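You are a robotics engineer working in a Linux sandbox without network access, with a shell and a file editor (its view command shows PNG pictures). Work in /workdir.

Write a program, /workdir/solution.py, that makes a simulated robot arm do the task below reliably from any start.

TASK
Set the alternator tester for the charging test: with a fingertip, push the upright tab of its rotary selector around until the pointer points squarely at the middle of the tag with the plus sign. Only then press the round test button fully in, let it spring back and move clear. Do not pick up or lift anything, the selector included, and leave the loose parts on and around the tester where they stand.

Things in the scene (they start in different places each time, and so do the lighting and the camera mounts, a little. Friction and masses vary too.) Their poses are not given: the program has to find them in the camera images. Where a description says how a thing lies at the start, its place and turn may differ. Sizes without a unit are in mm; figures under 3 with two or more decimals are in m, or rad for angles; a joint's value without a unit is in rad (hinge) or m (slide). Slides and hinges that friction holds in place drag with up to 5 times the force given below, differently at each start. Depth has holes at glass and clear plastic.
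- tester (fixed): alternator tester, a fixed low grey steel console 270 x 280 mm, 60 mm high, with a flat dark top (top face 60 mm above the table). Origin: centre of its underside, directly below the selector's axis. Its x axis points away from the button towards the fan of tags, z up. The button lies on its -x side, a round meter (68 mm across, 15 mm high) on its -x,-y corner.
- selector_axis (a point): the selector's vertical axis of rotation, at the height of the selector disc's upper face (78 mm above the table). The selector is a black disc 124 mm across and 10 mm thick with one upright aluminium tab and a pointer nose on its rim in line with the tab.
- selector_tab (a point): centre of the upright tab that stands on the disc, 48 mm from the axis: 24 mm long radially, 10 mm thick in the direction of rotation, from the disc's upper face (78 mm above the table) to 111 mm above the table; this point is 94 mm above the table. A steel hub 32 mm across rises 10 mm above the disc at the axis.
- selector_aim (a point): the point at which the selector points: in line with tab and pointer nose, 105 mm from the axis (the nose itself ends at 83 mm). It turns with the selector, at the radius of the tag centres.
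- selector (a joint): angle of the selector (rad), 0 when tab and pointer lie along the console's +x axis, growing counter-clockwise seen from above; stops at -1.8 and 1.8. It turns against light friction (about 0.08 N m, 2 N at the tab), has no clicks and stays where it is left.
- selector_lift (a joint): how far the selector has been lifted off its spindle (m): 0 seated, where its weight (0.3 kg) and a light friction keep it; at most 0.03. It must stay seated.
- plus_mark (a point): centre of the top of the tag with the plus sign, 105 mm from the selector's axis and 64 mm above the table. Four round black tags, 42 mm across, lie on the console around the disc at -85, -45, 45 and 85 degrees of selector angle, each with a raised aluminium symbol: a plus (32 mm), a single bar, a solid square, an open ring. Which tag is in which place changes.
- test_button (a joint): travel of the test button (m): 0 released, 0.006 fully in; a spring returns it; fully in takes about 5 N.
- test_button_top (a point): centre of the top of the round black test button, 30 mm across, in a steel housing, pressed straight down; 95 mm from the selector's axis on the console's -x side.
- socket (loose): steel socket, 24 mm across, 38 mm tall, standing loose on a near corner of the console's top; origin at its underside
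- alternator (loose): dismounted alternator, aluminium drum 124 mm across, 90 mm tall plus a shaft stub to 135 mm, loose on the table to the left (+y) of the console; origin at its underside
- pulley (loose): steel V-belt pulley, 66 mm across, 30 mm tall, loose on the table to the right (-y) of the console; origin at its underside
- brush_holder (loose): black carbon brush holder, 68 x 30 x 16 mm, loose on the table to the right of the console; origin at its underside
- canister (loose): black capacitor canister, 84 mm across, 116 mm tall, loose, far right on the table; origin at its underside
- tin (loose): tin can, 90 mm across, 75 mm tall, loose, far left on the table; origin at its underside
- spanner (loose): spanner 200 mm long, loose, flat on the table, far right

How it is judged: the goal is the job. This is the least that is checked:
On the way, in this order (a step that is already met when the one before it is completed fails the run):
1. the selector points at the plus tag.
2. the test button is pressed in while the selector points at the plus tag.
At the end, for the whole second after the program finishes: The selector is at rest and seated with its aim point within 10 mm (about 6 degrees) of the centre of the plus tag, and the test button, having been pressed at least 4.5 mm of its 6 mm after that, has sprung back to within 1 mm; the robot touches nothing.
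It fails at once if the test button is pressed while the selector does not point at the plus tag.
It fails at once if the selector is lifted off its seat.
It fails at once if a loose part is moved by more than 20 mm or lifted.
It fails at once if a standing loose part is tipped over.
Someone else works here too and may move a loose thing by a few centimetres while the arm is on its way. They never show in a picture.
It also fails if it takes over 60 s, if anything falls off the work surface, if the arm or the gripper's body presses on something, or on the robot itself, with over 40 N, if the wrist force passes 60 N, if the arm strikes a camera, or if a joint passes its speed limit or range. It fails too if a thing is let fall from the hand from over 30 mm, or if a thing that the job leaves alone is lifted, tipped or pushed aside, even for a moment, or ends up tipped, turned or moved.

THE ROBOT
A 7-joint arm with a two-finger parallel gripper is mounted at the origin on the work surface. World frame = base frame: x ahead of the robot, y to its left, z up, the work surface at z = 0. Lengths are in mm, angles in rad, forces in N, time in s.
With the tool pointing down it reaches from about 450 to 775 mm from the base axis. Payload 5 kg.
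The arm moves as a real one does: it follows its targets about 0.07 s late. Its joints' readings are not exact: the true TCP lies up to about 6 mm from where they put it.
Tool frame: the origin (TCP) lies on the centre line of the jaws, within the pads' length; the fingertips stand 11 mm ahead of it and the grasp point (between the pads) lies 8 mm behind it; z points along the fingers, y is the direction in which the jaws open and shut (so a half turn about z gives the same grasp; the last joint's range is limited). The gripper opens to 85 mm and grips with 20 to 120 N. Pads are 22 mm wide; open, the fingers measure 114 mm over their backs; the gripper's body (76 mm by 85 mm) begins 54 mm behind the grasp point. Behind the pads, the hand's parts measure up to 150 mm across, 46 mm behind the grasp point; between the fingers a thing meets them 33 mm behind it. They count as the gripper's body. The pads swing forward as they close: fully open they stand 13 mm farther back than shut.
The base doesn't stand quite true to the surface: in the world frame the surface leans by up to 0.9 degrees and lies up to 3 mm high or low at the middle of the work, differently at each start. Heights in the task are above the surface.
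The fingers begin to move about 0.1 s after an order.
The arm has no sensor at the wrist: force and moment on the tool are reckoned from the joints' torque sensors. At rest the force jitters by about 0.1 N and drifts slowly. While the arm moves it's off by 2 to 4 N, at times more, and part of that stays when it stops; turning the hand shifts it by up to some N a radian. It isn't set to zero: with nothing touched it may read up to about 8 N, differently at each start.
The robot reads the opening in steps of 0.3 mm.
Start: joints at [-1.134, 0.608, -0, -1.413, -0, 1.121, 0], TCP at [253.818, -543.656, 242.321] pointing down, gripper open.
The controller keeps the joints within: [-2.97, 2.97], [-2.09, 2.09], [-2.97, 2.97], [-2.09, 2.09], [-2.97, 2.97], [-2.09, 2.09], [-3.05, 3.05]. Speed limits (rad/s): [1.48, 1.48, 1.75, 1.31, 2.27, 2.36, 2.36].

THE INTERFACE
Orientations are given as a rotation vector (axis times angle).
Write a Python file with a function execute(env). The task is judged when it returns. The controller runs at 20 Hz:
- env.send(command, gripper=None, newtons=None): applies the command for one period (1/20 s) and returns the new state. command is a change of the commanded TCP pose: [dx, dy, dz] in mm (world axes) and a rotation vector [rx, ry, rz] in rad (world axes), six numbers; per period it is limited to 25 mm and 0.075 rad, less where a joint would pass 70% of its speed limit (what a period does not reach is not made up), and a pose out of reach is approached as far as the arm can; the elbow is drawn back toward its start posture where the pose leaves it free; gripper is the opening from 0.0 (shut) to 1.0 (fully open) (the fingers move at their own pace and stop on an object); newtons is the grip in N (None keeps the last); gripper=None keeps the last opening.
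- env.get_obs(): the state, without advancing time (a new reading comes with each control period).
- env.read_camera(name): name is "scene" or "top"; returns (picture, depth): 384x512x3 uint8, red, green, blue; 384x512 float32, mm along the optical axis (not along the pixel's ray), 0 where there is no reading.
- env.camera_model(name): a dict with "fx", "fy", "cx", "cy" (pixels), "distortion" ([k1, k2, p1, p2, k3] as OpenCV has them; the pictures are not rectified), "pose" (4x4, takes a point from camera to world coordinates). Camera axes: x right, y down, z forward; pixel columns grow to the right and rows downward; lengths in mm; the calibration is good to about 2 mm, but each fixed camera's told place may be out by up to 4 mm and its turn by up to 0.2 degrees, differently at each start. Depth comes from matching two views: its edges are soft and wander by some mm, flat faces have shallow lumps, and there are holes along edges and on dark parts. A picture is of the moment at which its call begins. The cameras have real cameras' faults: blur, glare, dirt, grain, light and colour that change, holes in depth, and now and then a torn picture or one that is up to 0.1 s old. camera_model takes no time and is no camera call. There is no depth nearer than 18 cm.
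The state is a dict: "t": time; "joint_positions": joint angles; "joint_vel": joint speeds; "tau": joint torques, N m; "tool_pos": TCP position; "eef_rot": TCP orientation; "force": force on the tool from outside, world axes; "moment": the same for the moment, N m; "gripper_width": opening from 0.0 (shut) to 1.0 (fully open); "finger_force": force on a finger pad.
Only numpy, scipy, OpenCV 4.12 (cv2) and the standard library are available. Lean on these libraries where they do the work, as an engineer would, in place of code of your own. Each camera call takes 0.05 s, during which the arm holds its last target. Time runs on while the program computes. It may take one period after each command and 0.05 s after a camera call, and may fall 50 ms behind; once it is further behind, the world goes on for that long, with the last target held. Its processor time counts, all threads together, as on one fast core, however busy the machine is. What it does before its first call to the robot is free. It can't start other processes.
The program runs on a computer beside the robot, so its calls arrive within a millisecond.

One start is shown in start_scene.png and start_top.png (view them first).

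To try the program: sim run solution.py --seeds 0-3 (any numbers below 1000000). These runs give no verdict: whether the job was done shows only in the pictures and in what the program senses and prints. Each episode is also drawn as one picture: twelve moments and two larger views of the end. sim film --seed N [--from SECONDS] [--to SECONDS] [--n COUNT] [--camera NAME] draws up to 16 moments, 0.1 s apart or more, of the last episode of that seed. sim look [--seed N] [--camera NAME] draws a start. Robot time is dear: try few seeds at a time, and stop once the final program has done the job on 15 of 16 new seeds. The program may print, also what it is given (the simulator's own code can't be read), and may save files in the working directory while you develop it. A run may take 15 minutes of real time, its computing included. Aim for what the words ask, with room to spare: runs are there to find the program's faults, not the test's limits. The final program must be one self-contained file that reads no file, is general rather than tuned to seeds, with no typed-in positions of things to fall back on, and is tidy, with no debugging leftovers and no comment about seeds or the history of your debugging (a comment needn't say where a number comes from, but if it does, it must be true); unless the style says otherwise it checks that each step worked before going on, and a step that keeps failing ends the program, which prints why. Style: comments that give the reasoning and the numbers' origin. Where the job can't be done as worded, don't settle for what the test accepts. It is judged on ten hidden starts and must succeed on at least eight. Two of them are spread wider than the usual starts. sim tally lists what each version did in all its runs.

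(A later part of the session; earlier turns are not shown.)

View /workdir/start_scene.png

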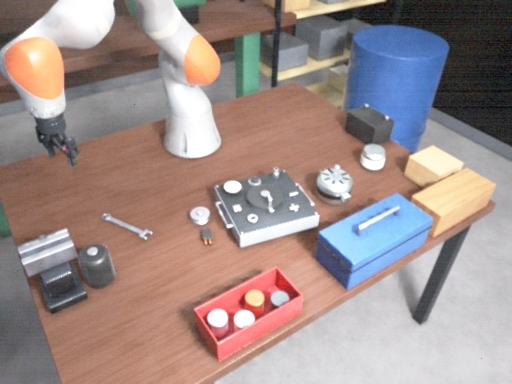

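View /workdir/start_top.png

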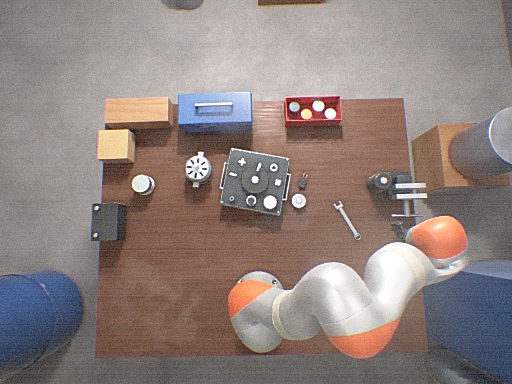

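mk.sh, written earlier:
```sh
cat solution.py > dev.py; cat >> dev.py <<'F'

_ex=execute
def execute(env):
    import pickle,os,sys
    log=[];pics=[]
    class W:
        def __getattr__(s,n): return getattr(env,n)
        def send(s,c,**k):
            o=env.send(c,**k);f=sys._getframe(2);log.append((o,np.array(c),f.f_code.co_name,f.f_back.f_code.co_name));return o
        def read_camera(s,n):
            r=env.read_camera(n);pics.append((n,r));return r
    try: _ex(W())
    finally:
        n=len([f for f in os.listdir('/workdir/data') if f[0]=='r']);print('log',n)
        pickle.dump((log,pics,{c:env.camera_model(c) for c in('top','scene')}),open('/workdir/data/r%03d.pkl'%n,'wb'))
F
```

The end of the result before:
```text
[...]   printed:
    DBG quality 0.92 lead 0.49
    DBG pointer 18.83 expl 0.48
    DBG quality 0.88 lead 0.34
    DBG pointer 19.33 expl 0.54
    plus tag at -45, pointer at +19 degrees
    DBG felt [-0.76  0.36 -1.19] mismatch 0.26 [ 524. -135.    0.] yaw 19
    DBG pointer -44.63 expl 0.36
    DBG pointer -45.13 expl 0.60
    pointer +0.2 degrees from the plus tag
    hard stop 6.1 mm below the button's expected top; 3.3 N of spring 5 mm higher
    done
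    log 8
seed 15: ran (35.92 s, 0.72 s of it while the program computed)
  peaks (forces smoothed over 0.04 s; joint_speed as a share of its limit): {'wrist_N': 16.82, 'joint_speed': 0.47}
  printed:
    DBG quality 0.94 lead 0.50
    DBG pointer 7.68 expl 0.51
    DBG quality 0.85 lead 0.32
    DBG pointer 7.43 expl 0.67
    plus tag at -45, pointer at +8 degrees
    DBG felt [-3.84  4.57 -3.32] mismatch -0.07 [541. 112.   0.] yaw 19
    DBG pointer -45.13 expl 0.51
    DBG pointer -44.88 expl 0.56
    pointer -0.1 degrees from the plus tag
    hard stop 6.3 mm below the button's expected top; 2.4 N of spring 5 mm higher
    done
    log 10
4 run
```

```bash
cd /workdir; sed -i '/print("DBG/d' solution.py; sh mk.sh
for k in 1 -1; do cp dev.py inj.py; cat >> inj.py <<E
WRIST_MIN_R=480.0
_fa=feel_axis
def feel_axis(*a):
    f=_fa(*a); return Frame(f.origin,f.yaw+$k*np.radians(4.5))
E
sim run inj.py --seeds $((17+k)); done; cat solution.py
```

```text
seed 18: ran (42.32 s, 0.77 s of it while the program computed)
  peaks (forces smoothed over 0.04 s; joint_speed as a share of its limit): {'wrist_N': 14.11, 'joint_speed': 0.46}
  printed:
    plus tag at +45, pointer at +5 degrees
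    pointer +4.4 degrees from the plus tag
    pointer +0.1 degrees from the plus tag
    hard stop 5.7 mm below the button's expected top; 2.7 N of spring 5 mm higher
    done
    log 12
seed 18 drawn, picture: /workdir/pics/film_21_18.png
1 run
seed 16: ran (54.08 s, 1.43 s of it while the program computed)
  peaks (forces smoothed over 0.04 s; joint_speed as a share of its limit): {'wrist_N': 15.76, 'joint_speed': 0.56}
  printed:
    plus tag at +85, pointer at -4 degrees
    pointer -6.0 degrees from the plus tag
    pointer -6.0 degrees from the plus tag
    pointer +0.0 degrees from the plus tag
    hard stop 5.5 mm below the button's expected top; 2.3 N of spring 5 mm higher
    done
    log 13
seed 16 drawn, picture: /workdir/pics/film_22_16.png
1 run
"""Set the alternator tester's selector to the plus tag, then press its test button.

1. Look: overhead depth gives the console's rough pose; the picture refines it and
   tells which tag bears the plus and where the pointer stands.
2. Feel: camera and arm may disagree by over 10 mm, but 6 degrees are only 5 mm at the
   tab. So the shut fingers touch the hub to find the axis in the arm's own coordinates.
3. Push the tab along its arc, swing clear, look, and correct if need be.
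4. Once the camera confirms the setting, press the button to its stop and move clear.

Lengths in mm, angles in rad, forces in N. Sizes are from the task's description unless
a comment says otherwise.
"""
from collections import deque
from contextlib import suppress
from dataclasses import dataclass

import cv2
import numpy as np
from scipy import ndimage, optimize
from scipy.spatial.transform import Rotation

# The console, in its own frame (heights above the table).
CONSOLE_SIZE, CONSOLE_Z = (270.0, 280.0), 60.0
DISC_R, DISC_Z = 62.0, 78.0
HUB_R, HUB_Z = 16.0, 88.0
TAB_R, TAB_HALF_LENGTH, TAB_HALF_THICK, TAB_Z = 48.0, 12.0, 5.0, 111.0
NOSE_R, TAG_R = 83.0, 105.0
NOSE_Z, SYMBOL_Z = 77.0, 66.0        # heights at which the two cameras' readings agree well
TAG_ANGLES = np.radians([-85.0, -45.0, 45.0, 85.0])
SELECTOR_STOP = 1.8
BUTTON_XY, BUTTON_R, BUTTON_TRAVEL = np.array([-95.0, 0.0]), 15.0, 6.0
BUTTON_Z = 82.0                      # measured by touch
HOUSING_R, HOUSING_Z = 23.0, 72.0    # estimated from the pictures and their depth

# The hand. The shut pads' half sizes were measured on the hub at TOUCH_FORCE, so they
# include the give under load (the nominal half width is 11).
TIP_AHEAD, PAD_HALF_WIDTH, PAD_HALF_DEPTH = 11.0, 10.35, 6.0
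GRIP = 40.0
# With the elbow at its limit the wrist is about 412 mm from the shoulder; keep some spare.
WRIST_MIN_R, WRIST_TO_TIP = 430.0, 300.0
TWIST_LIMIT = 2.7                    # the last joint stops at 3.05

# Fingertip heights. Travel as high as the arm starts, far above the tallest loose part (135);
# hover 17 mm over the tab; push with 14 mm of the pads on the tab, well clear of the disc.
CLEAR_Z, HOVER_Z, PUSH_Z = 230.0, TAB_Z + 17, TAB_Z - 14
RUN_UP = np.radians(12)              # 10 mm of room between pad and tab on the way down
ASIDE = np.radians(55)               # base turn that takes the arm and its glare off the console

# Mean speeds (mm/s, rad/s). The eased peaks are 1.57 times these, which stays within
# the controller's 25 mm and 0.075 rad a period and 70% of the base joint's speed.
PERIOD = 0.05
TRAVEL_SPEED, LIFT_SPEED, NEAR_SPEED = 290.0, 140.0, 60.0
SWING_RATE, TURN_RATE, PUSH_RATE = 0.55, 0.85, 0.5

# The force reading errs by 2 to 4 N in motion, and the tab may drag with up to 10 N.
TOUCH_FORCE, BUMP_FORCE = 6.0, 22.0

# The camera reads the pointer to about 1 degree; 2.5 degrees are 4.6 mm at the tag.
AIM_TOLERANCE, CAMERAS_AGREE = np.radians(2.5), np.radians(5)
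# The overhead camera counts more: in the oblique one, errors in height turn into angle.
CAMERA_WEIGHTS = {"top": 3.0, "scene": 1.0}

UP = np.radians(12)
ASIDE = np.radians(42)
AIM_TOLERANCE, CAMERAS_AGREE = np.radians(2), np.radians(5)

UP = np.array([0.0, 0.0, 1.0])


class StepFailed(Exception):
    """A step did not give the result that the next one depends on."""


def radial(angle):
    return np.array([np.cos(angle), np.sin(angle), 0.0])


def tangent(angle):
    return radial(angle + np.pi / 2)


@dataclass
class Frame:
    """The console's frame: the foot of the selector's axis, and the turn about it."""
    origin: np.ndarray
    yaw: float

    def to_world(self, points):
        return self.origin + points @ Rotation.from_rotvec(self.yaw * UP).as_matrix().T

    def to_local(self, points):
        return (points - self.origin) @ Rotation.from_rotvec(self.yaw * UP).as_matrix()


# ---------------------------------------------------------------------------- seeing

class Camera:
    def __init__(self, env, name):
        model = env.camera_model(name)
        self.env, self.name = env, name
        self.pose = np.asarray(model["pose"], float)
        self.distortion = np.asarray(model["distortion"], float)
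        self.matrix = np.array([[model["fx"], 0, model["cx"]],
                                [0, model["fy"], model["cy"]], [0, 0, 1.0]])

    def shoot(self, count=7):
        """Grey picture and depth; the median outvotes grain and torn or stale frames."""
        frames = [self.env.read_camera(self.name) for _ in range(count)]
        grey = np.median([cv2.cvtColor(p, cv2.COLOR_RGB2GRAY) for p, _ in frames], axis=0)
        depth = np.ma.median(np.ma.masked_equal([d for _, d in frames], 0), axis=0)
        return grey.astype(np.float32), depth.filled(np.nan)

    def cloud(self, depth):
        rows, cols = np.indices(depth.shape, dtype=float)
        pixels = np.dstack([cols, rows]).reshape(-1, 1, 2)
        rays = cv2.undistortPoints(pixels, self.matrix, self.distortion).reshape(*depth.shape, 2)
        points = np.dstack([rays, np.ones_like(rows)]) * depth[..., None]
        return points @ self.pose[:3, :3].T + self.pose[:3, 3]

    def patch(self, grey, frame, centre, half):
        """The level square around `centre` (console frame) at 1 mm a pixel, x along columns."""
        y, x = np.mgrid[-half:half + 1, -half:half + 1].astype(float)
        points = frame.to_world(np.dstack([x, y, np.zeros_like(x)]) + centre)
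        inverse = np.linalg.inv(self.pose)
        pixels, _ = cv2.projectPoints(points.reshape(-1, 3), cv2.Rodrigues(inverse[:3, :3])[0],
                                      inverse[:3, 3], self.matrix, self.distortion)
        return cv2.remap(grey, pixels.reshape(*x.shape, 2).astype(np.float32), None, cv2.INTER_CUBIC)


def soften(mask):
    """Blur a drawing by about half a camera pixel (a pixel covers some 4.5 mm)."""
    return cv2.GaussianBlur(mask.astype(np.float32), (0, 0), 2.2)


def templates():
    """Bright shapes on a dark ground; strokes, square and ring are sized from the pictures."""
    y, x = np.abs(np.mgrid[-21:22, -21:22])
    r = np.hypot(x, y)
    bar = (x <= 4) & (y <= 16)
    symbols = [bar | bar.T, bar, (x <= 12) & (y <= 12), (r >= 8) & (r <= 17)]    # plus first
    wide = np.hypot(*np.mgrid[-28:29, -28:29])
    hub, housing = wide <= HUB_R, (wide >= BUTTON_R) & (wide <= HOUSING_R)
    return [soften(s) for s in symbols], soften(hub), soften(housing)


SYMBOLS, HUB_TEMPLATE, HOUSING_TEMPLATE = templates()


def rough_frames(camera, depth):
    """The console's outline in depth. It is nearly square, so all four turns are returned."""
    points = camera.cloud(depth)
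    xy, z = points[..., :2], points[..., 2]
    # The arm's reach, widened by the console's size.
    near = (xy[..., 0] > 150) & (np.linalg.norm(xy, axis=-1) < 950)
    table = near & (np.abs(z) < 30)
    for _ in range(3):
        design = np.column_stack([xy[table], np.ones(table.sum())])
        plane = np.linalg.lstsq(design, z[table], rcond=None)[0]
        height = z - xy @ plane[:2] - plane[2]
        table = near & (np.abs(height) < 7)
    level = near & (np.abs(height - CONSOLE_Z) < 16)
    # Opening by 3 pixels drops the soft edges that taller things have at this height.
    solid = ndimage.binary_fill_holes(ndimage.binary_opening(level, np.ones((3, 3))))
    labels, count = ndimage.label(ndimage.binary_opening(solid, np.ones((7, 7))))
    boxes = [cv2.minAreaRect(xy[(labels == k) & level].astype(np.float32))
             for k in range(1, count + 1) if np.any((labels == k) & level)]
    misfits = [np.abs(np.sort(size) - CONSOLE_SIZE).max() for _, size, _ in boxes]
    if not boxes or min(misfits) > 50:
        raise StepFailed("nothing of the console's size and height is in view")
    centre, _, degrees = boxes[int(np.argmin(misfits))]
    # Depth has an offset of up to about 10 mm, so the table's nominal height is the better one.
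    return [Frame(np.array([*centre, 0.0]), np.radians(degrees) + k * np.pi / 2) for k in range(4)]


def match(patch, template):
    """Best normalised correlation, and its offset (x, y) from the patch's centre."""
    scores = cv2.matchTemplate(patch, template, cv2.TM_CCOEFF_NORMED)
    _, best, _, place = cv2.minMaxLoc(scores)
    peak = np.maximum(scores - (best - 0.05), 0)
    labels, _ = ndimage.label(peak)
    row, col = ndimage.center_of_mass(peak, labels, labels[place[::-1]])
    return best, np.array([col, row]) - (len(scores) - 1) / 2


def fit_landmarks(camera, grey, frame, search):
    """Refine a frame on the four symbols, the hub and the button's housing.

    Returns the frame, the symbol scores [place, symbol], and the landmarks' mean score.
    """
    places = [TAG_R * radial(a) + SYMBOL_Z * UP for a in TAG_ANGLES]
    patches = [camera.patch(grey, frame, p, len(SYMBOLS[0]) // 2 + search) for p in places]
    table = [[match(patch, symbol) for symbol in SYMBOLS] for patch in patches]
    scores = np.array([[score for score, _ in row] for row in table])
    found = [table[i][j] for i, j in zip(*optimize.linear_sum_assignment(scores, maximize=True))]
    for place, template in ((HUB_Z * UP, HUB_TEMPLATE),
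                            (np.append(BUTTON_XY, HOUSING_Z), HOUSING_TEMPLATE)):
        places.append(place)
        found.append(match(camera.patch(grey, frame, place, len(template) // 2 + search), template))
    places = np.array(places)
    seen = places[:, :2] + [offset for _, offset in found]

    def residuals(p):
        return (Frame(np.array([p[0], p[1], 0.0]), p[2]).to_world(places)[:, :2] - seen).ravel()

    dx, dy, turn = optimize.least_squares(residuals, np.zeros(3), loss="soft_l1").x
    refined = Frame(frame.to_world(np.array([dx, dy, 0.0])), frame.yaw + turn)
    return refined, scores, np.mean([score for score, _ in found])


def find_console(camera):
    """The console's frame as this camera has it, the plus tag's angle and the pointer's."""
    grey, depth = camera.shoot()
    fits = [fit_landmarks(camera, grey, f, 12) for f in rough_frames(camera, depth)]
    frame = max(fits, key=lambda fit: fit[2])[0]
    frame, scores, quality = fit_landmarks(camera, grey, frame, 5)
    # Each symbol occurs once, so score every place for the plus together with the best
    # arrangement of the other three.
    totals = []
    for place in range(len(TAG_ANGLES)):
        rest = np.delete(scores, place, axis=0)[:, 1:]
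        totals.append(scores[place, 0] + rest[optimize.linear_sum_assignment(rest, True)].sum())
    runner_up, best = np.sort(totals)[-2:]
    # Clear views match at 0.8 or better, with a lead of over 0.2.
    if quality < 0.6 or best - runner_up < 0.12:
        raise StepFailed(f"the tags are not legible (match {quality:.2f}, lead {best - runner_up:.2f})")
    return frame, TAG_ANGLES[np.argmax(totals)], pointer_angle(camera, grey, frame)


def pointer_angle(camera, grey, frame):
    """The selector's angle at which a drawing of tab and nose best explains the picture."""
    half = 90
    patch = camera.patch(grey, frame, DISC_Z * UP, half)
    y, x = np.mgrid[-half:half + 1, -half:half + 1].astype(float)
    r = np.hypot(x, y)
    ring = (r > HUB_R + 10) & (r < NOSE_R - 3)    # leaves out the hub and the symbols
    # The background is the disc plus a smooth (bicubic) veil, since glare can be very uneven.
    veil = np.polynomial.polynomial.polyvander2d(x[ring] / half, y[ring] / half, (3, 3))
    background = np.linalg.qr(np.column_stack([veil, soften(r <= DISC_R)[ring]]))[0]

    def detail(image):
        return image[ring] - background @ (background.T @ image[ring])

    seen = detail(patch)
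    eye = frame.to_local(camera.pose[:3, 3])

    def outline(corners, angle):
        """Silhouette on the disc's plane: the tab's top is seen some 8 mm off its foot."""
        points = Frame(np.zeros(3), angle).to_world(np.array(corners))
        flat = eye + (points - eye) * ((DISC_Z - eye[2]) / (points[:, 2:] - eye[2]))
        hull = cv2.convexHull(np.round((flat[:, :2] + half) * 16).astype(np.int32))
        blank = np.zeros(patch.shape, np.uint8)
        return cv2.fillConvexPoly(blank, hull, 255, cv2.LINE_AA, 4).astype(np.float32) / 255

    base = [(TAB_R + a * TAB_HALF_LENGTH, b * TAB_HALF_THICK) for a in (-1, 1) for b in (-1, 1)]
    top, foot = ([(x, y, z) for x, y in base] for z in (TAB_Z, DISC_Z))
    nose = [(x, y, NOSE_Z) for x in (DISC_R - 2, NOSE_R - 2) for y in (-5.0, 5.0)]

    def misfit(angle):
        # The tab's flank may be lit or in shade, so it gets a brightness of its own.
        lid, body = outline(top, angle), outline(top + foot, angle)
        layers = [lid + outline(nose, angle) * (1 - body), body - lid]
        return optimize.nnls(np.column_stack([detail(soften(a)) for a in layers]), seen)[1]

    def best_of(angles):
        misfits = [misfit(a) for a in angles]
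        return angles[np.argmin(misfits)], min(misfits), np.median(misfits)

    coarse, _, typical = best_of(np.linspace(-SELECTOR_STOP, SELECTOR_STOP, 53))
    angle, least, _ = best_of(coarse + np.radians(np.arange(-4, 4.1, 0.25)))
    explained = 1 - (least / typical) ** 2
    if explained < 0.2:    # a clear view gives 0.4 to 0.7
        raise StepFailed("the pointer is not visible")
    return angle


def readings_from(cameras, measure):
    """Readings by camera, each given three tries. One camera is enough to go on with."""
    readings, trouble = {}, {}
    for camera in cameras:
        for _ in range(3):
            try:
                readings[camera] = measure(camera)
                break
            except StepFailed as error:
                trouble[camera] = f"{camera.name} camera: {error}"
    if not readings:
        raise StepFailed("; ".join(trouble.values()))
    return readings


def fuse(angles, expected=None):
    """One angle from those by camera. In a dispute the expected angle casts the deciding vote."""
    values, weights = np.array(list(angles.values())), [CAMERA_WEIGHTS[c.name] for c in angles]
    if np.ptp(values) < CAMERAS_AGREE:
        return np.average(values, weights=weights)
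    return values[np.argmax(weights) if expected is None else np.argmin(np.abs(values - expected))]


def survey(cameras):
    """Each camera's own console frame, the plus tag's angle and the pointer's."""
    readings = readings_from(cameras, find_console)
    frames, targets, pointers = zip(*readings.values())
    if len(set(targets)) > 1 or np.linalg.norm(frames[0].origin - frames[-1].origin) > 30:
        raise StepFailed("the two cameras disagree about the console or its plus tag")
    return dict(zip(readings, frames)), targets[0], fuse(dict(zip(readings, pointers)))


def read_pointer(views, expected):
    """The selector's angle. Each camera keeps its own frame, so its mounting error cancels."""
    return fuse(readings_from(views, lambda c: pointer_angle(c, c.shoot(5)[0], views[c])), expected)


def mean_frame(frames):
    heading = np.mean([radial(f.yaw) for f in frames], axis=0)
    return Frame(np.mean([f.origin for f in frames], axis=0), np.arctan2(heading[1], heading[0]))


# ---------------------------------------------------------------------------- moving

class Arm:
    """Moves the tip of the shut fingers, hand pointing down, `yaw` being the tool's x axis."""

    def __init__(self, env):
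        self.env, self.obs = env, env.get_obs()
        self.position = np.array(self.obs["tool_pos"], float)
        self.rotation = Rotation.from_rotvec(self.obs["eef_rot"])
        self.tip = self.sensed_tip()
        self.start_bearing = np.arctan2(self.tip[1], self.tip[0])
        x_axis = self.rotation.apply([1.0, 0.0, 0.0])
        self.yaw = np.arctan2(x_axis[1], x_axis[0])

    def sensed_tip(self):
        return self.obs["tool_pos"] + Rotation.from_rotvec(self.obs["eef_rot"]).apply(TIP_AHEAD * UP)

    def step(self, tip, yaw):
        """One control period towards the given pose."""
        # Close to the base the elbow cannot fold enough; leaning the hand keeps the wrist out.
        lean = np.arcsin(max(0.0, WRIST_MIN_R - np.hypot(*tip[:2])) / WRIST_TO_TIP)
        rotation = (Rotation.from_rotvec(lean * tangent(np.arctan2(tip[1], tip[0])))
                    * Rotation.from_euler("xz", [np.pi, yaw]))
        position = tip - rotation.apply(TIP_AHEAD * UP)
        command = [*(position - self.position), *(rotation * self.rotation.inv()).as_rotvec()]
        self.obs = self.env.send(command, gripper=0.0, newtons=GRIP)
        self.position, self.rotation, self.tip, self.yaw = position, rotation, tip, yaw

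    def rest(self, seconds):
        """Hold still; returns the mean force over the last three periods."""
        forces = []
        for _ in range(round(seconds / PERIOD)):
            self.step(self.tip, self.yaw)
            forces.append(self.obs["force"])
        return np.mean(forces[-3:], axis=0)

    def follow(self, path, seconds):
        """Run along path(0..1) -> (tip, yaw), easing in and out; back off from a collision."""
        count = max(4, int(np.ceil(seconds / PERIOD)))
        zero, trail = np.array(self.obs["force"]), [(self.tip, self.yaw)]
        for s in (1 - np.cos(np.pi * np.arange(1, count + 1) / count)) / 2:
            self.step(*path(s))
            if np.linalg.norm(self.obs["force"] - zero) > BUMP_FORCE:
                for pose in trail[:-6:-1]:
                    self.step(*pose)
                raise StepFailed("the hand met unexpected resistance")
            trail.append((self.tip, self.yaw))

    def move(self, tip, speed, yaw=None):
        """A straight line at the given mean speed."""
        start, yaw0 = self.tip, self.yaw
        turn = 0.0 if yaw is None else yaw - yaw0
        seconds = max(np.linalg.norm(tip - start) / speed, abs(turn) / TURN_RATE)
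        self.follow(lambda s: (start + s * (tip - start), yaw0 + s * turn), seconds)

    def to_height(self, z):
        if abs(z - self.tip[2]) > 0.1:
            self.move(np.append(self.tip[:2], z), LIFT_SPEED)

    def swing(self, tip, yaw):
        """An arc about the base, which unlike a long straight line stays within reach."""
        start, goal = (np.array([np.hypot(*p[:2]), np.arctan2(p[1], p[0]), p[2], a])
                       for p, a in ((self.tip, self.yaw), (tip, yaw)))
        dr, bearing, dz, turn = goal - start

        def path(s):
            r, angle, z, a = start + s * (goal - start)
            return r * radial(angle) + z * UP, a

        # The last joint makes up the difference between the hand's turn and the base's.
        length = np.linalg.norm([dr, dz, bearing * max(start[0], goal[0])])
        self.follow(path, max(length / TRAVEL_SPEED, abs(bearing) / SWING_RATE,
                              max(abs(turn), abs(turn - bearing)) / TURN_RATE, 0.5))
        # Commands are increments, and what a period did not reach is lost: make that good.
        for _ in range(4):
            self.rest(0.25)
            rotation = Rotation.from_rotvec(self.obs["eef_rot"])
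            if (np.linalg.norm(self.tip - self.sensed_tip()) < 1
                    and (self.rotation * rotation.inv()).magnitude() < 0.01):
                return
            self.position, self.rotation = np.array(self.obs["tool_pos"], float), rotation
        raise StepFailed("the arm cannot reach the pose")

    def touch(self, direction, reach, speed, back_off):
        """Creep to a hard stop, then back off; returns the tip's place at the stop.

        The force is compared with its median over the last half second, which follows
        the reading's drift and a soft spring but not a hard contact.
        """
        recent = deque([self.rest(0.2) @ direction] * 10, maxlen=10)
        start, stride = self.tip, speed * PERIOD
        for travelled in np.arange(stride, reach, stride):
            self.step(start + travelled * direction, self.yaw)
            force = self.obs["force"] @ direction
            if np.median(recent) - force > TOUCH_FORCE:
                contact = self.sensed_tip()
                for distance in np.linspace(0, back_off, 6)[1:]:
                    self.step(start + ((contact - start) @ direction - distance) * direction, self.yaw)
                return contact
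            recent.append(force)
        raise StepFailed("nothing was felt where the console should be")

    def nearest_yaw(self, yaw, place, sweep=0.0):
        """Of the equivalent half turns, the nearest from which the last joint can turn by `sweep`."""
        bearing = np.arctan2(place[1], place[0])
        present = self.yaw - np.arctan2(self.tip[1], self.tip[0])
        twists = (yaw - bearing) % np.pi + np.array([-np.pi, 0.0])
        excess = np.maximum(np.maximum(np.abs(twists), np.abs(twists + sweep)) - TWIST_LIMIT, 0)
        return bearing + min(zip(excess, np.abs(twists - present), twists))[-1]


# ---------------------------------------------------------------------------- the job

def twice(arm, step):
    """Run a step; if it fails, lift the hand clear and try once more."""
    try:
        return step()
    except StepFailed as error:
        print(f"trying again: {error}")
        arm.to_height(CLEAR_Z)
        return step()


def feel_axis(arm, frame, pointer, target):
    """Touch the hub's top and three sides (not the tab's); returns the frame in arm coordinates."""
    ahead, left = radial(frame.yaw + pointer), tangent(frame.yaw + pointer)
    # The hand is turned as it will be for the push, with the pads' edges facing left and right.
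    yaw = arm.nearest_yaw(frame.yaw + pointer + np.pi / 2, frame.origin, 1.2 * (target - pointer))
    arm.swing(frame.origin + CLEAR_Z * UP, yaw)
    # The height is in doubt by 12 mm: 6 from the arm, 6 from the table's level and lean.
    arm.move(frame.origin + (HUB_Z + 13) * UP, LIFT_SPEED)
    table_z = arm.touch(-UP, reach=27, speed=6, back_off=6)[2] - HUB_Z
    centre = np.append(frame.origin[:2], table_z)
    over, beside = (HUB_Z + 6) * UP, (DISC_Z + 4) * UP

    def side(outward, finger_half, doubt):
        """Distance from `centre` to the axis along `outward`, as felt from that side."""
        start = centre + (HUB_R + finger_half + doubt) * outward
        arm.move(start + over, NEAR_SPEED)
        arm.move(start + beside, NEAR_SPEED)
        # Back off before rising, or friction could carry the selector up.
        contact = arm.touch(-outward, reach=2 * doubt + 4, speed=8, back_off=4)
        arm.move(arm.tip + over - beside, NEAR_SPEED)
        return (contact - centre) @ outward - HUB_R - finger_half

    centre = centre + side(left, PAD_HALF_WIDTH, doubt=14) * left
    centre = centre - side(-ahead, PAD_HALF_DEPTH, doubt=14) * ahead
    # The third side is known by now, so it checks that it was the hub that was felt.
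    mismatch = side(-left, PAD_HALF_WIDTH, doubt=5)
    centre = centre - mismatch / 2 * left
    if abs(mismatch) > 2.5:
        raise StepFailed(f"what was felt is {mismatch:+.1f} mm off the hub's width")
    arm.to_height(table_z + HOVER_Z)
    return Frame(centre, frame.yaw)


def push_tab(arm, frame, pointer, goal):
    """Push the tab from `pointer` to `goal` with the edge of the shut pads, flat on its face."""
    sense = np.sign(goal - pointer)
    first = pointer - sense * RUN_UP
    first_yaw = arm.nearest_yaw(frame.yaw + first + np.pi / 2, frame.origin, goal - first)

    def pose(angle, z=PUSH_Z):
        local = (TAB_R * radial(angle) + z * UP
                 - sense * (TAB_HALF_THICK + PAD_HALF_WIDTH) * tangent(angle))
        return frame.to_world(local), first_yaw + angle - first

    # Cross over at the present height, then come straight down.
    arm.swing(*pose(first, arm.tip[2] - frame.origin[2]))
    arm.to_height(frame.origin[2] + HOVER_Z)
    arm.move(pose(first)[0], NEAR_SPEED)
    arm.follow(lambda s: pose(first + s * (goal - first)), max(1.0, abs(goal - first) / PUSH_RATE))
    arm.rest(0.25)
    # Back off before rising, or friction could carry the selector up.
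    arm.follow(lambda s: pose(goal - s * sense * RUN_UP / 2), 0.4)


def stand_aside(arm, frame):
    """Rise, and swing towards the starting side, out of both cameras' view of the console."""
    arm.to_height(CLEAR_Z)
    bearing = max(np.arctan2(frame.origin[1], frame.origin[0]) - ASIDE, arm.start_bearing)
    turn = bearing - np.arctan2(arm.tip[1], arm.tip[0])
    arm.swing(np.hypot(*frame.origin[:2]) * radial(bearing) + CLEAR_Z * UP, arm.yaw + turn)


def set_selector(arm, frame, views, pointer, target):
    """Push and look until the cameras confirm the setting."""
    bias = 0.0    # how far the arm's idea of the angle runs ahead of the cameras'
    for _ in range(3):
        try:
            push_tab(arm, frame, pointer + bias, target + bias)
        except StepFailed as error:
            print(f"push broken off: {error}")
        stand_aside(arm, frame)
        pointer = read_pointer(views, target)
        print(f"pointer {np.degrees(pointer - target):+.1f} degrees from the plus tag")
        if abs(target - pointer) < AIM_TOLERANCE:
            return
        # A small miss is an offset to allow for; a large one is a push that went wrong.
        if abs(target - pointer) < RUN_UP / 2:
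            bias += target - pointer
    raise StepFailed("the pointer would not come to rest on the plus tag")


def press_button(arm, frame):
    """Press the button to its stop, and feel that it follows the fingers back up."""
    place = frame.to_world(np.append(BUTTON_XY, 0.0))
    # The hand's slim side faces the socket's corner of the console.
    arm.swing(place + CLEAR_Z * UP, arm.nearest_yaw(frame.yaw + np.pi / 2, place))
    arm.move(place + (BUTTON_Z + 15) * UP, LIFT_SPEED)
    arm.move(place + (BUTTON_Z + 3.5) * UP, NEAR_SPEED / 2)
    stop = arm.touch(-UP, reach=BUTTON_TRAVEL + 8, speed=4, back_off=0)
    arm.rest(0.25)    # hold it fully in for a moment
    arm.move(stop + (BUTTON_TRAVEL - 1) * UP, 6)
    nearly_out = arm.rest(0.3)[2]
    arm.move(stop + (BUTTON_TRAVEL + 2) * UP, 6)
    spring = nearly_out - arm.rest(0.3)[2]
    depth = place[2] + BUTTON_Z - stop[2]
    print(f"hard stop {depth:.1f} mm below the button's expected top; {spring:.1f} N of spring 5 mm higher")
    # The table's lean makes up to 1.5 mm of difference between the hub and the button.
    if abs(depth - BUTTON_TRAVEL) > 3:
        raise StepFailed("the hard stop was not at the end of the button's travel")
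    # Spring force this far above the stop (about 2 N) shows both the travel and the return.
    if spring < 0.6:
        raise StepFailed("the button was not felt to spring back")


def execute(env):
    arm = Arm(env)
    try:
        views, target, pointer = survey([Camera(env, name) for name in CAMERA_WEIGHTS])
        print(f"plus tag at {np.degrees(target):+.0f}, pointer at {np.degrees(pointer):+.0f} degrees")
        seen = mean_frame(views.values())
        frame = twice(arm, lambda: feel_axis(arm, seen, pointer, target))
        set_selector(arm, frame, views, pointer, target)
        twice(arm, lambda: press_button(arm, frame))
        arm.to_height(CLEAR_Z)
        print("done")
    except StepFailed as error:
        print(f"stopped: {error}")
        with suppress(StepFailed):
            arm.to_height(CLEAR_Z)
    arm.rest(0.3)
```

```bash
cd /workdir; python3 - <<'E'
s=open('solution.py').read()
def rep(a,b):
    global s
    assert s.count(a)==1,a
    s=s.replace(a,b)
rep('''UP = np.radians(12)
ASIDE = np.radians(42)
AIM_TOLERANCE, CAMERAS_AGREE = np.radians(2), np.radians(5)

''','')
rep("np.radians(55) ","np.radians(50) ")
rep("2.5 degrees are 4.6 mm","2 degrees are 3.7 mm");rep("np.radians(2.5)","np.radians(2)")
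rep("# The camera reads the","# The cameras read the")
rep("< RUN_UP / 2:","< np.radians(10):")
rep('''speed, yaw=None):
        """A straight line at the given mean speed."""
        start, yaw0 = self.tip, self.yaw
        turn = 0.0 if yaw is None else yaw - yaw0
        seconds = max(np.linalg.norm(tip - start) / speed, abs(turn) / TURN_RATE)
        self.follow(lambda s: (start + s * (tip - start), yaw0 + s * turn), seconds)
''','''speed):
        """A straight line at the given mean speed."""
        start, yaw = self.tip, self.yaw
        self.follow(lambda s: (start + s * (tip - start), yaw), np.linalg.norm(tip - start) / speed)
''')
rep('''1. Look: overhead depth gives the console's rough pose; the picture refines it and
   tells''','''1. Look: in each camera, depth gives the console's rough pose; the picture refines it and
   tells''')
rep("Once the camera confirms","Once the cameras confirm")
rep("the tab's top is seen some 8 mm off its foot","the tab's top is seen well off its foot")
rep("Clear views match at 0.8 or better","Clear views match at about 0.8 or better")
rep("        # The last joint makes up the difference between the hand's turn and the base's.\n        length = np.linalg.norm([dr, dz, bearing * max(start[0], goal[0])])\n","        length = np.linalg.norm([dr, dz, bearing * max(start[0], goal[0])])\n        # The last joint makes up the difference between the hand's turn and the base's.\n")
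rep("    # The hand is turned as it will be for the push, with the pads' edges facing left and right.\n","    # The hand is turned as it will be for the push, with the pads' edges facing left and right;\n    # the extra fifth of the sweep leaves the last joint room for a correction.\n")
open('solution.py','w').write(s)
E
sim run solution.py --seeds 100-107
```

```text
seed 100: ran (37.6 s, 0.65 s of it while the program computed)
  peaks (forces smoothed over 0.04 s; joint_speed as a share of its limit): {'wrist_N': 15.78, 'joint_speed': 0.45}
  printed:
    plus tag at -85, pointer at +11 degrees
    pointer -0.8 degrees from the plus tag
    hard stop 5.1 mm below the button's expected top; 1.5 N of spring 5 mm higher
    done
seed 101: ran (39.18 s, 0.68 s of it while the program computed)
  peaks (forces smoothed over 0.04 s; joint_speed as a share of its limit): {'wrist_N': 12.55, 'joint_speed': 0.43}
  printed:
    plus tag at -85, pointer at +7 degrees
    pointer -0.8 degrees from the plus tag
    hard stop 7.0 mm below the button's expected top; 2.3 N of spring 5 mm higher
    done
seed 102: ran (36.49 s, 0.64 s of it while the program computed)
  peaks (forces smoothed over 0.04 s; joint_speed as a share of its limit): {'wrist_N': 12.7, 'joint_speed': 0.41}
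  printed:
    plus tag at -45, pointer at +3 degrees
    pointer -1.0 degrees from the plus tag
    hard stop 5.5 mm below the button's expected top; 2.0 N of spring 5 mm higher
    done
seed 103: ran (34.29 s, 0.69 s of it while the program computed)
  peaks (forces smoothed over 0.04 s; joint_speed as a share of its limit): {'wrist_N': 16.2, 'joint_speed': 0.46}
  printed:
    plus tag at +45, pointer at +17 degrees
    pointer +0.2 degrees from the plus tag
    hard stop 6.4 mm below the button's expected top; 1.5 N of spring 5 mm higher
    done
seed 104: ran (37.0 s, 0.6 s of it while the program computed)
  peaks (forces smoothed over 0.04 s; joint_speed as a share of its limit): {'wrist_N': 15.97, 'joint_speed': 0.4}
  printed:
    plus tag at -45, pointer at +12 degrees
    pointer +0.5 degrees from the plus tag
    hard stop 5.1 mm below the button's expected top; 2.1 N of spring 5 mm higher
    done
seed 105: ran (38.35 s, 0.6 s of it while the program computed)
  peaks (forces smoothed over 0.04 s; joint_speed as a share of its limit): {'wrist_N': 11.89, 'joint_speed': 0.58}
  printed:
    plus tag at -85, pointer at +4 degrees
    pointer +0.4 degrees from the plus tag
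    hard stop 5.1 mm below the button's expected top; 1.7 N of spring 5 mm higher
    done
seed 106: ran (36.74 s, 0.74 s of it while the program computed)
  peaks (forces smoothed over 0.04 s; joint_speed as a share of its limit): {'wrist_N': 11.56, 'joint_speed': 0.39}
  printed:
    plus tag at -45, pointer at +0 degrees
    pointer -0.3 degrees from the plus tag
    hard stop 6.3 mm below the button's expected top; 1.7 N of spring 5 mm higher
    done
seed 107: ran (36.57 s, 0.97 s of it while the program computed)
  peaks (forces smoothed over 0.04 s; joint_speed as a share of its limit): {'wrist_N': 12.47, 'joint_speed': 0.47}
  printed:
    plus tag at -85, pointer at -16 degrees
    pointer -0.4 degrees from the plus tag
    hard stop 5.2 mm below the button's expected top; 2.3 N of spring 5 mm higher
    done
seed 100 drawn, picture: /workdir/pics/film_30_100.png
seed 101 drawn, picture: /workdir/pics/film_30_101.png
seed 102 drawn, picture: /workdir/pics/film_30_102.png
seed 103 drawn, picture: /workdir/pics/film_30_103.png
seed 104 drawn, picture: /workdir/pics/film_30_104.png
seed 105 drawn, picture: /workdir/pics/film_30_105.png
seed 106 drawn, picture: /workdir/pics/film_30_106.png
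seed 107 drawn, picture: /workdir/pics/film_30_107.png
8 run
```

```bash
cd /workdir; sim run solution.py --seeds 108-115 | grep -v drawn; python3 - <<'E'
import cv2,glob,numpy as np
T=[]
for s in range(100,116):
    im=cv2.imread(glob.glob('pics/film_*_%d.png'%s)[0])
    a=cv2.resize(im[45:175,115:275],(480,390),interpolation=2)
    b=cv2.resize(im[765:1025,830:1150],(480,390),interpolation=2)
    cv2.putText(a,str(s),(5,25),0,.9,(0,255,255),2);T.append(np.hstack([a,b]))
for k in range(2): cv2.imwrite('pics/e%d.png'%k,np.vstack([np.hstack(T[i:i+2]) for i in range(8*k,8*k+8,2)]))
E
sim tally
```

View /workdir/pics/e0.png

View /workdir/pics/e1.png

```text
seed 108: ran (35.08 s, 0.68 s of it while the program computed)
  peaks (forces smoothed over 0.04 s; joint_speed as a share of its limit): {'wrist_N': 15.29, 'joint_speed': 0.49}
  printed:
    plus tag at +45, pointer at +9 degrees
    pointer -0.9 degrees from the plus tag
    hard stop 6.9 mm below the button's expected top; 3.2 N of spring 5 mm higher
    done
seed 109: ran (35.1 s, 0.65 s of it while the program computed)
  peaks (forces smoothed over 0.04 s; joint_speed as a share of its limit): {'wrist_N': 14.68, 'joint_speed': 0.47}
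  printed:
    plus tag at -45, pointer at -1 degrees
    pointer +0.6 degrees from the plus tag
    hard stop 5.7 mm below the button's expected top; 2.1 N of spring 5 mm higher
    done
seed 110: ran (37.48 s, 0.98 s of it while the program computed)
  peaks (forces smoothed over 0.04 s; joint_speed as a share of its limit): {'wrist_N': 16.54, 'joint_speed': 0.54}
  printed:
    plus tag at +85, pointer at +8 degrees
    pointer -1.2 degrees from the plus tag
    hard stop 7.1 mm below the button's expected top; 3.0 N of spring 5 mm higher
    done
seed 111: ran (34.92 s, 0.67 s of it while the program computed)
  peaks (forces smoothed over 0.04 s; joint_speed as a share of its limit): {'wrist_N': 15.26, 'joint_speed': 0.57}
  printed:
    plus tag at +85, pointer at +10 degrees
    pointer -0.9 degrees from the plus tag
    hard stop 5.7 mm below the button's expected top; 2.2 N of spring 5 mm higher
    done
seed 112: ran (36.85 s, 0.75 s of it while the program computed)
  peaks (forces smoothed over 0.04 s; joint_speed as a share of its limit): {'wrist_N': 13.32, 'joint_speed': 0.45}
  printed:
    plus tag at -45, pointer at +20 degrees
    pointer -1.2 degrees from the plus tag
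    hard stop 6.9 mm below the button's expected top; 2.1 N of spring 5 mm higher
    done
seed 113: ran (35.41 s, 0.71 s of it while the program computed)
  peaks (forces smoothed over 0.04 s; joint_speed as a share of its limit): {'wrist_N': 12.43, 'joint_speed': 0.49}
  printed:
    plus tag at +45, pointer at -12 degrees
    pointer -1.9 degrees from the plus tag
    hard stop 5.5 mm below the button's expected top; 2.3 N of spring 5 mm higher
    done
seed 114: ran (37.0 s, 0.75 s of it while the program computed)
  peaks (forces smoothed over 0.04 s; joint_speed as a share of its limit): {'wrist_N': 15.26, 'joint_speed': 0.48}
  printed:
    plus tag at -45, pointer at +19 degrees
    pointer +0.6 degrees from the plus tag
    hard stop 6.5 mm below the button's expected top; 2.3 N of spring 5 mm higher
    done
seed 115: ran (36.14 s, 0.59 s of it while the program computed)
  peaks (forces smoothed over 0.04 s; joint_speed as a share of its limit): {'wrist_N': 16.08, 'joint_speed': 0.46}
  printed:
    plus tag at -45, pointer at +6 degrees
    pointer +0.5 degrees from the plus tag
    hard stop 5.1 mm below the button's expected top; 1.6 N of spring 5 mm higher
    done
8 run
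version 1, cap.py: 8 runs, on seeds 0-7; peak wrist force 0 N, highest fall 0 mm, largest shift of a thing to be left alone 0 mm
version 2, dev.py: 1 runs, on seeds 1; peak wrist force 9 N, highest fall 0 mm, largest shift of a thing to be left alone 0 mm
version 3, exp.py: 3 runs, on seeds 0,5,7; peak wrist force 26 N, highest fall 0 mm, largest shift of a thing to be left alone 0 mm
version 4, dev.py: 4 runs, on seeds 1,10-12; peak wrist force 18 N, highest fall 0 mm, largest shift of a thing to be left alone 0 mm
version 5, dev.py: 4 runs, on seeds 10,13-15; peak wrist force 17 N, highest fall 0 mm, largest shift of a thing to be left alone 0 mm
version 6, inj.py: 1 runs, on seeds 18; peak wrist force 14 N, highest fall 0 mm, largest shift of a thing to be left alone 0 mm
version 7, inj.py: 1 runs, on seeds 16; peak wrist force 16 N, highest fall 0 mm, largest shift of a thing to be left alone 0 mm
version 8, solution.py as it stands: 16 runs, on seeds 100-115; peak wrist force 16 N, highest fall 0 mm, largest shift of a thing to be left alone 0 mm
```

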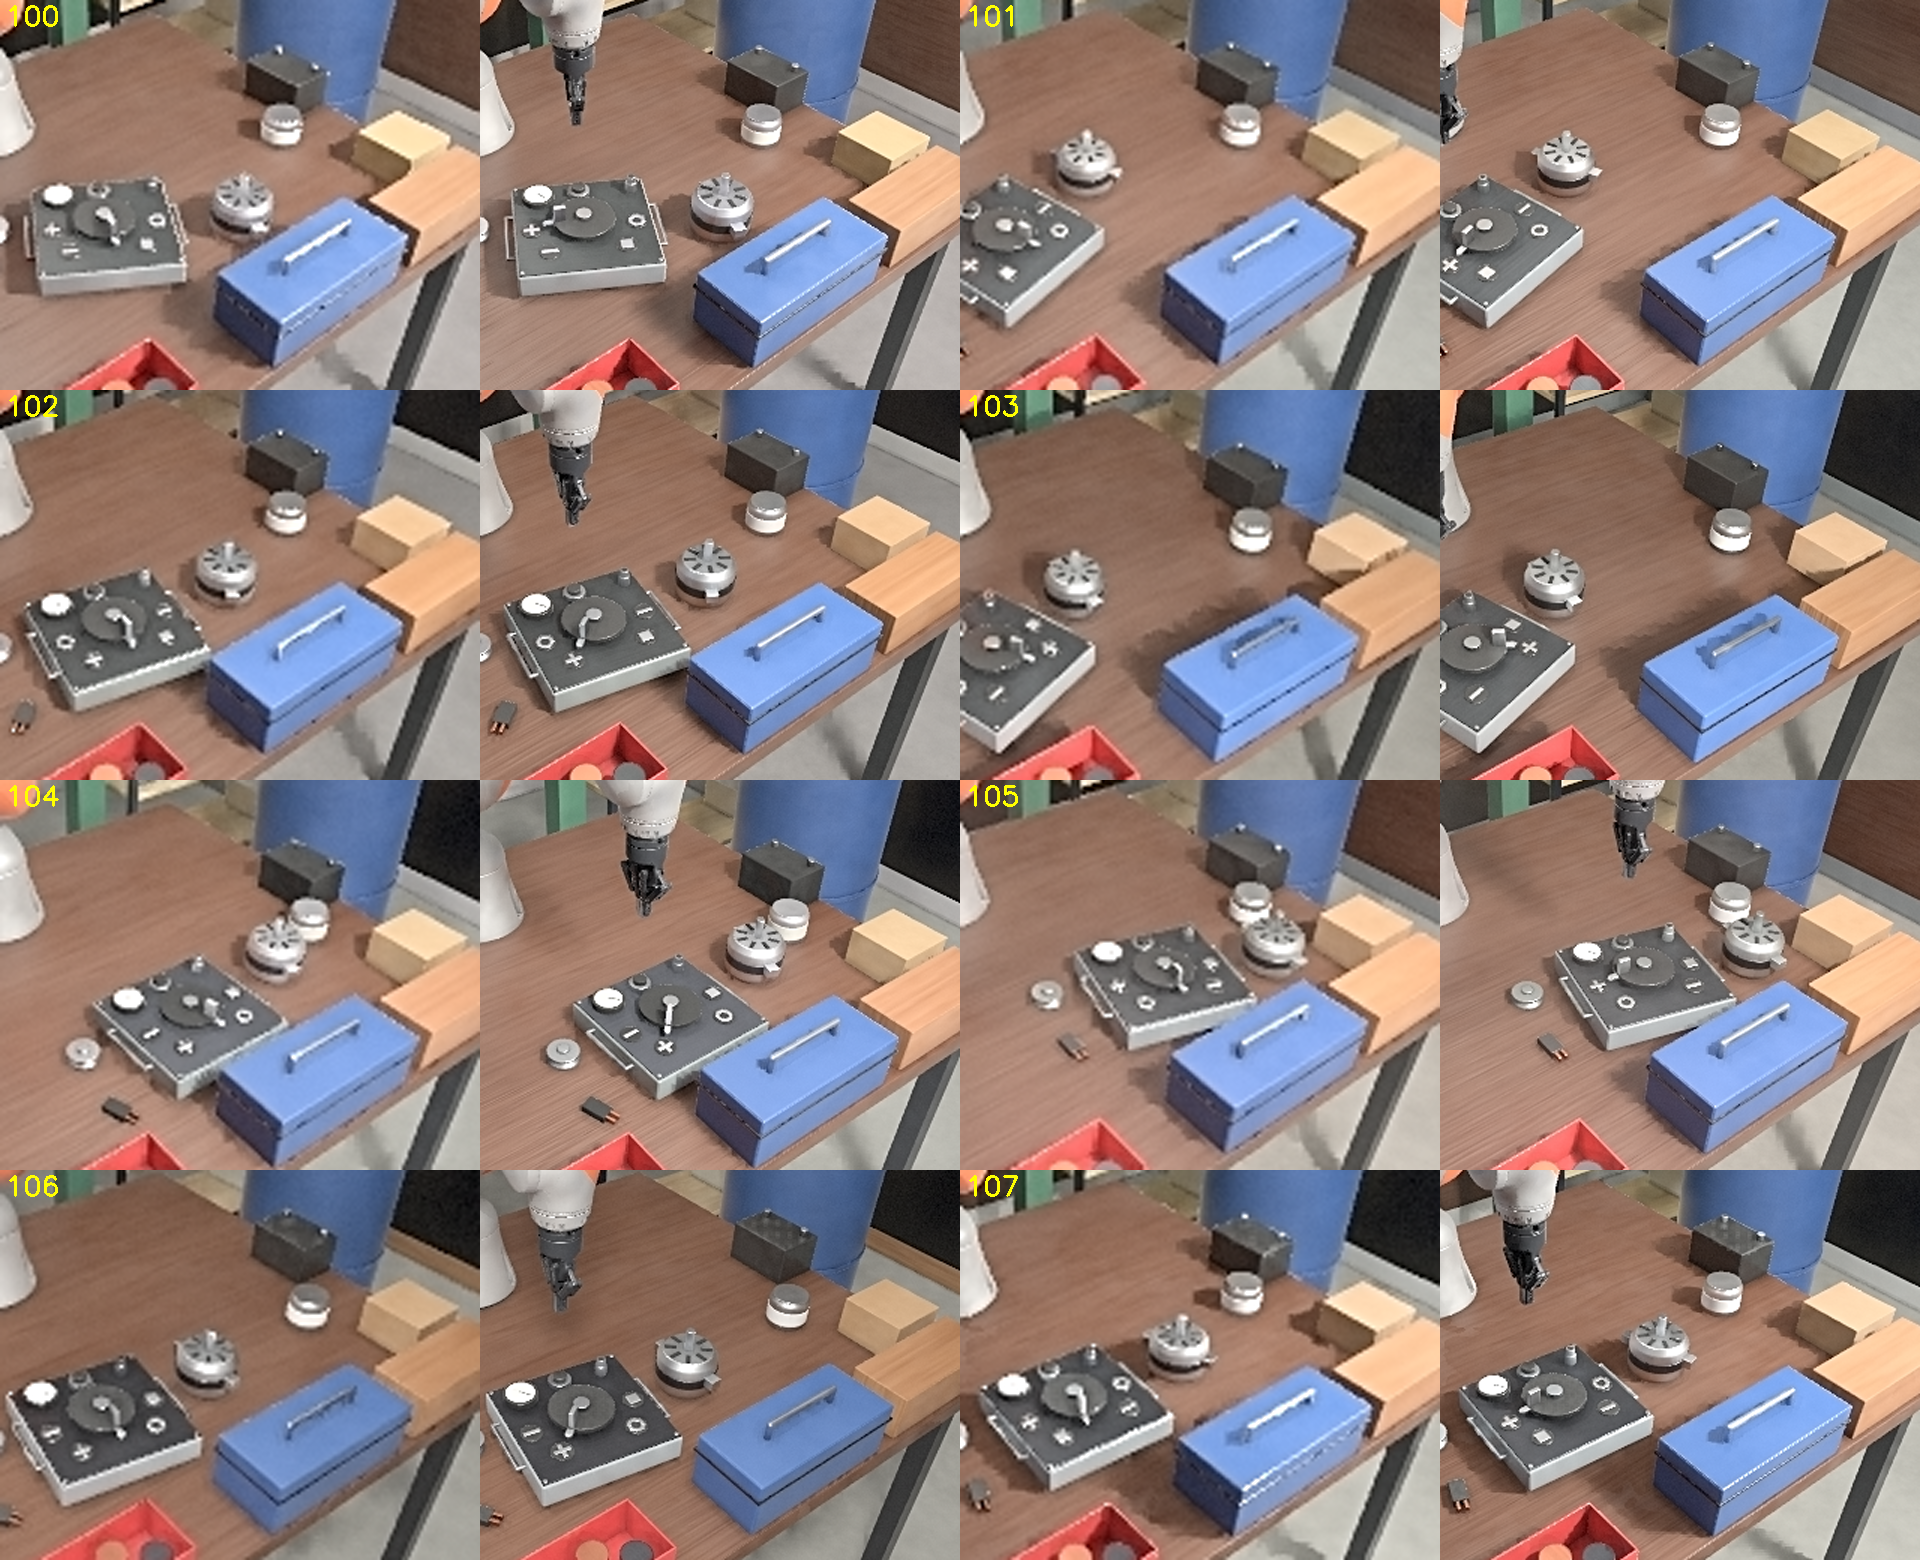

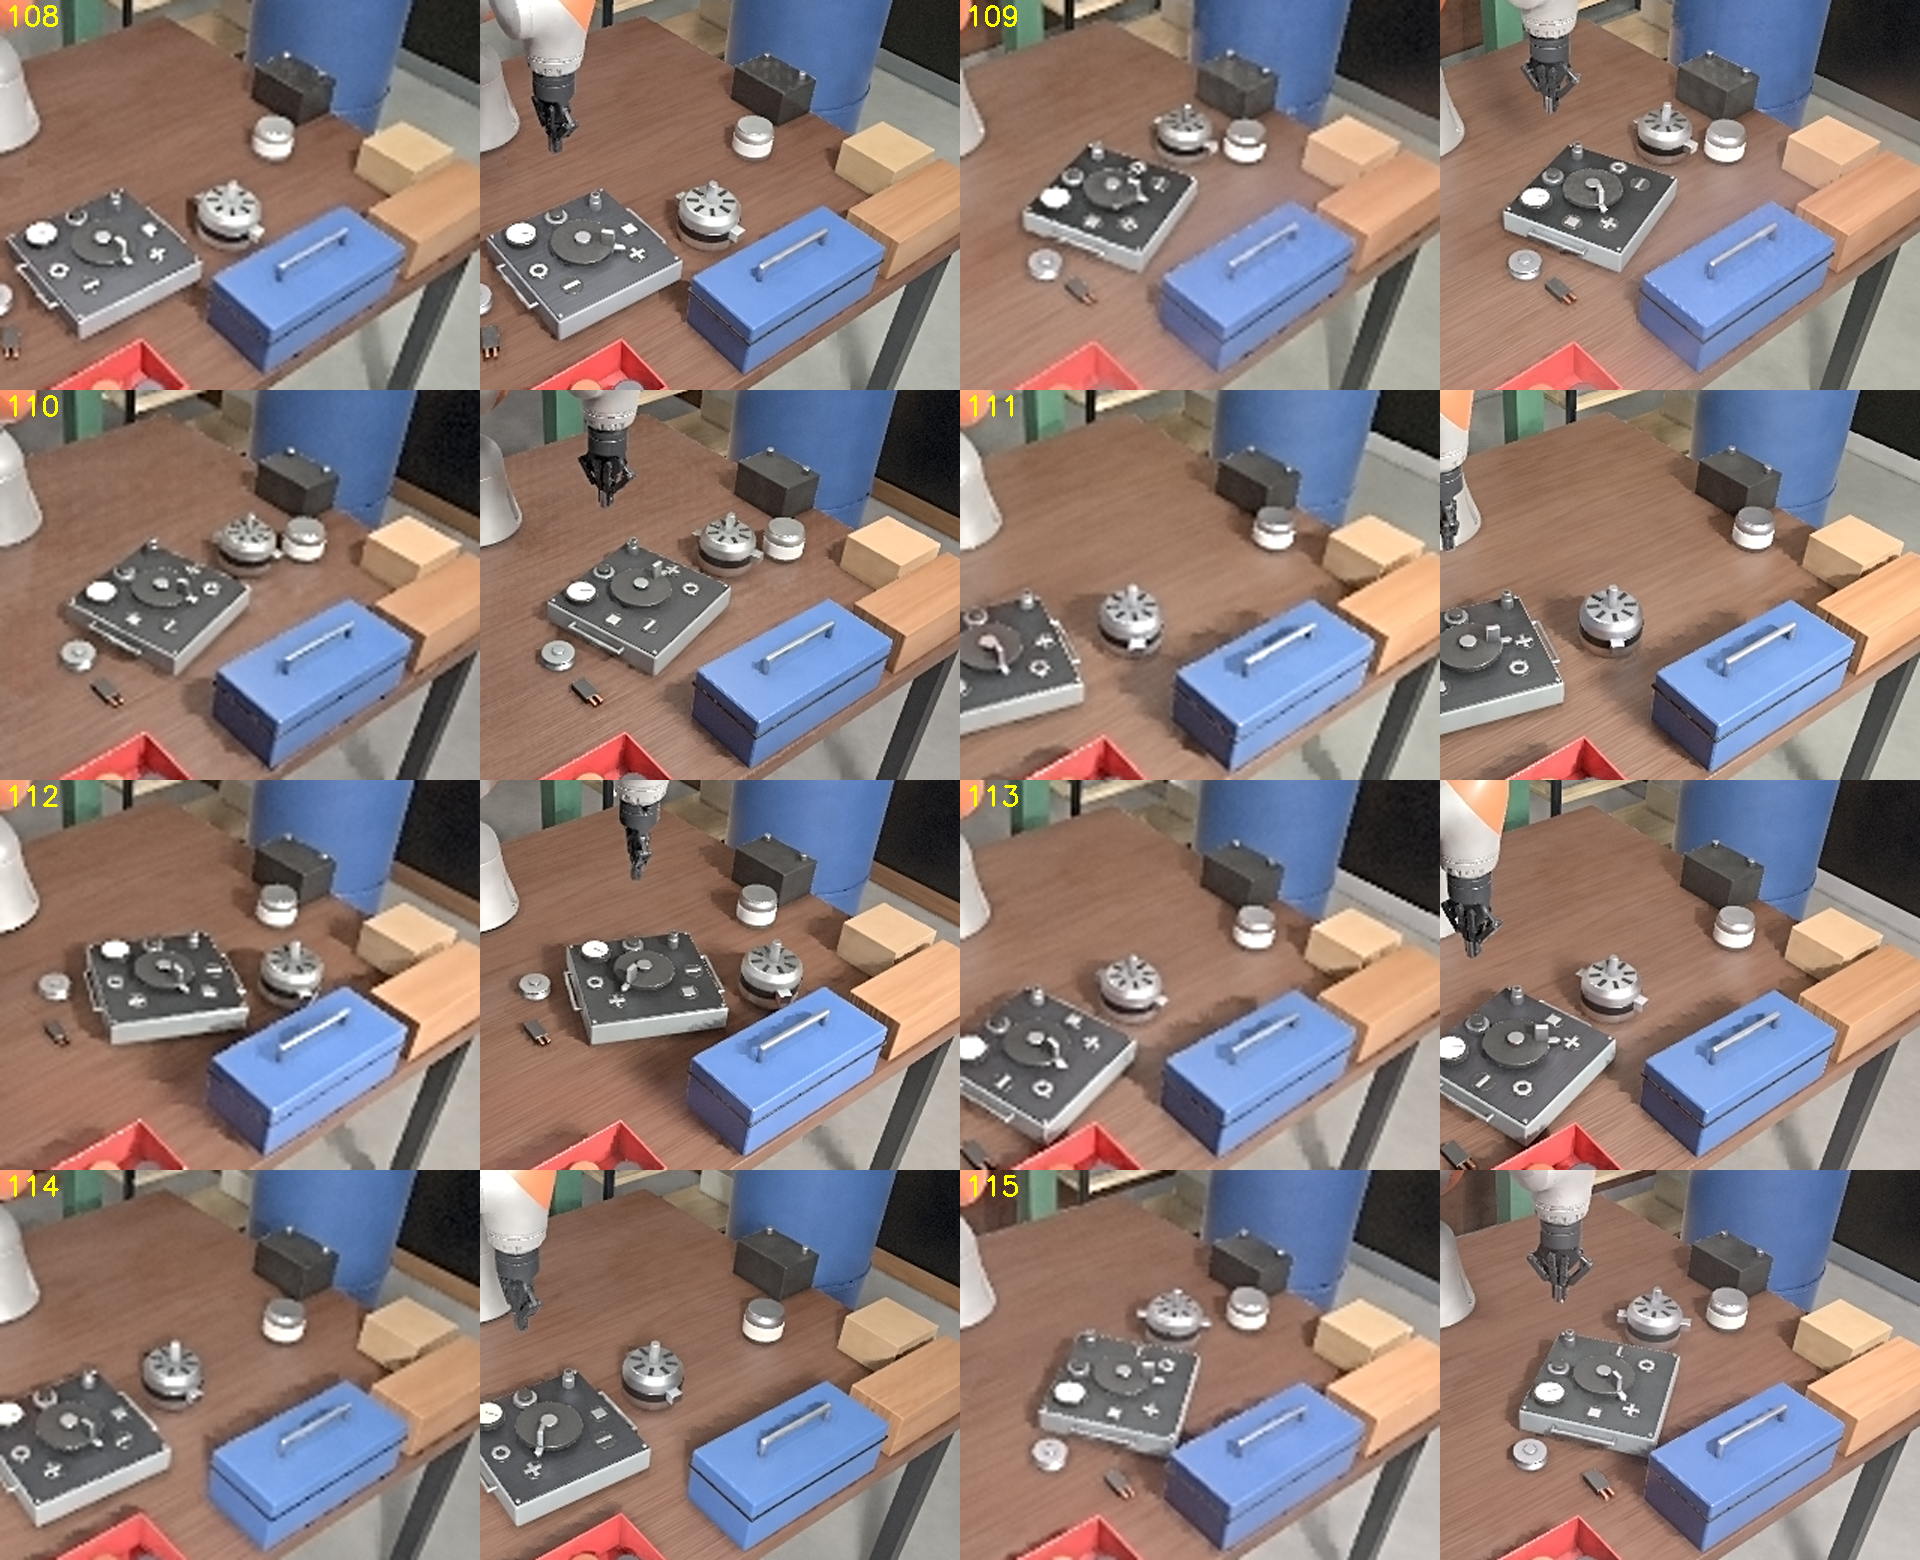

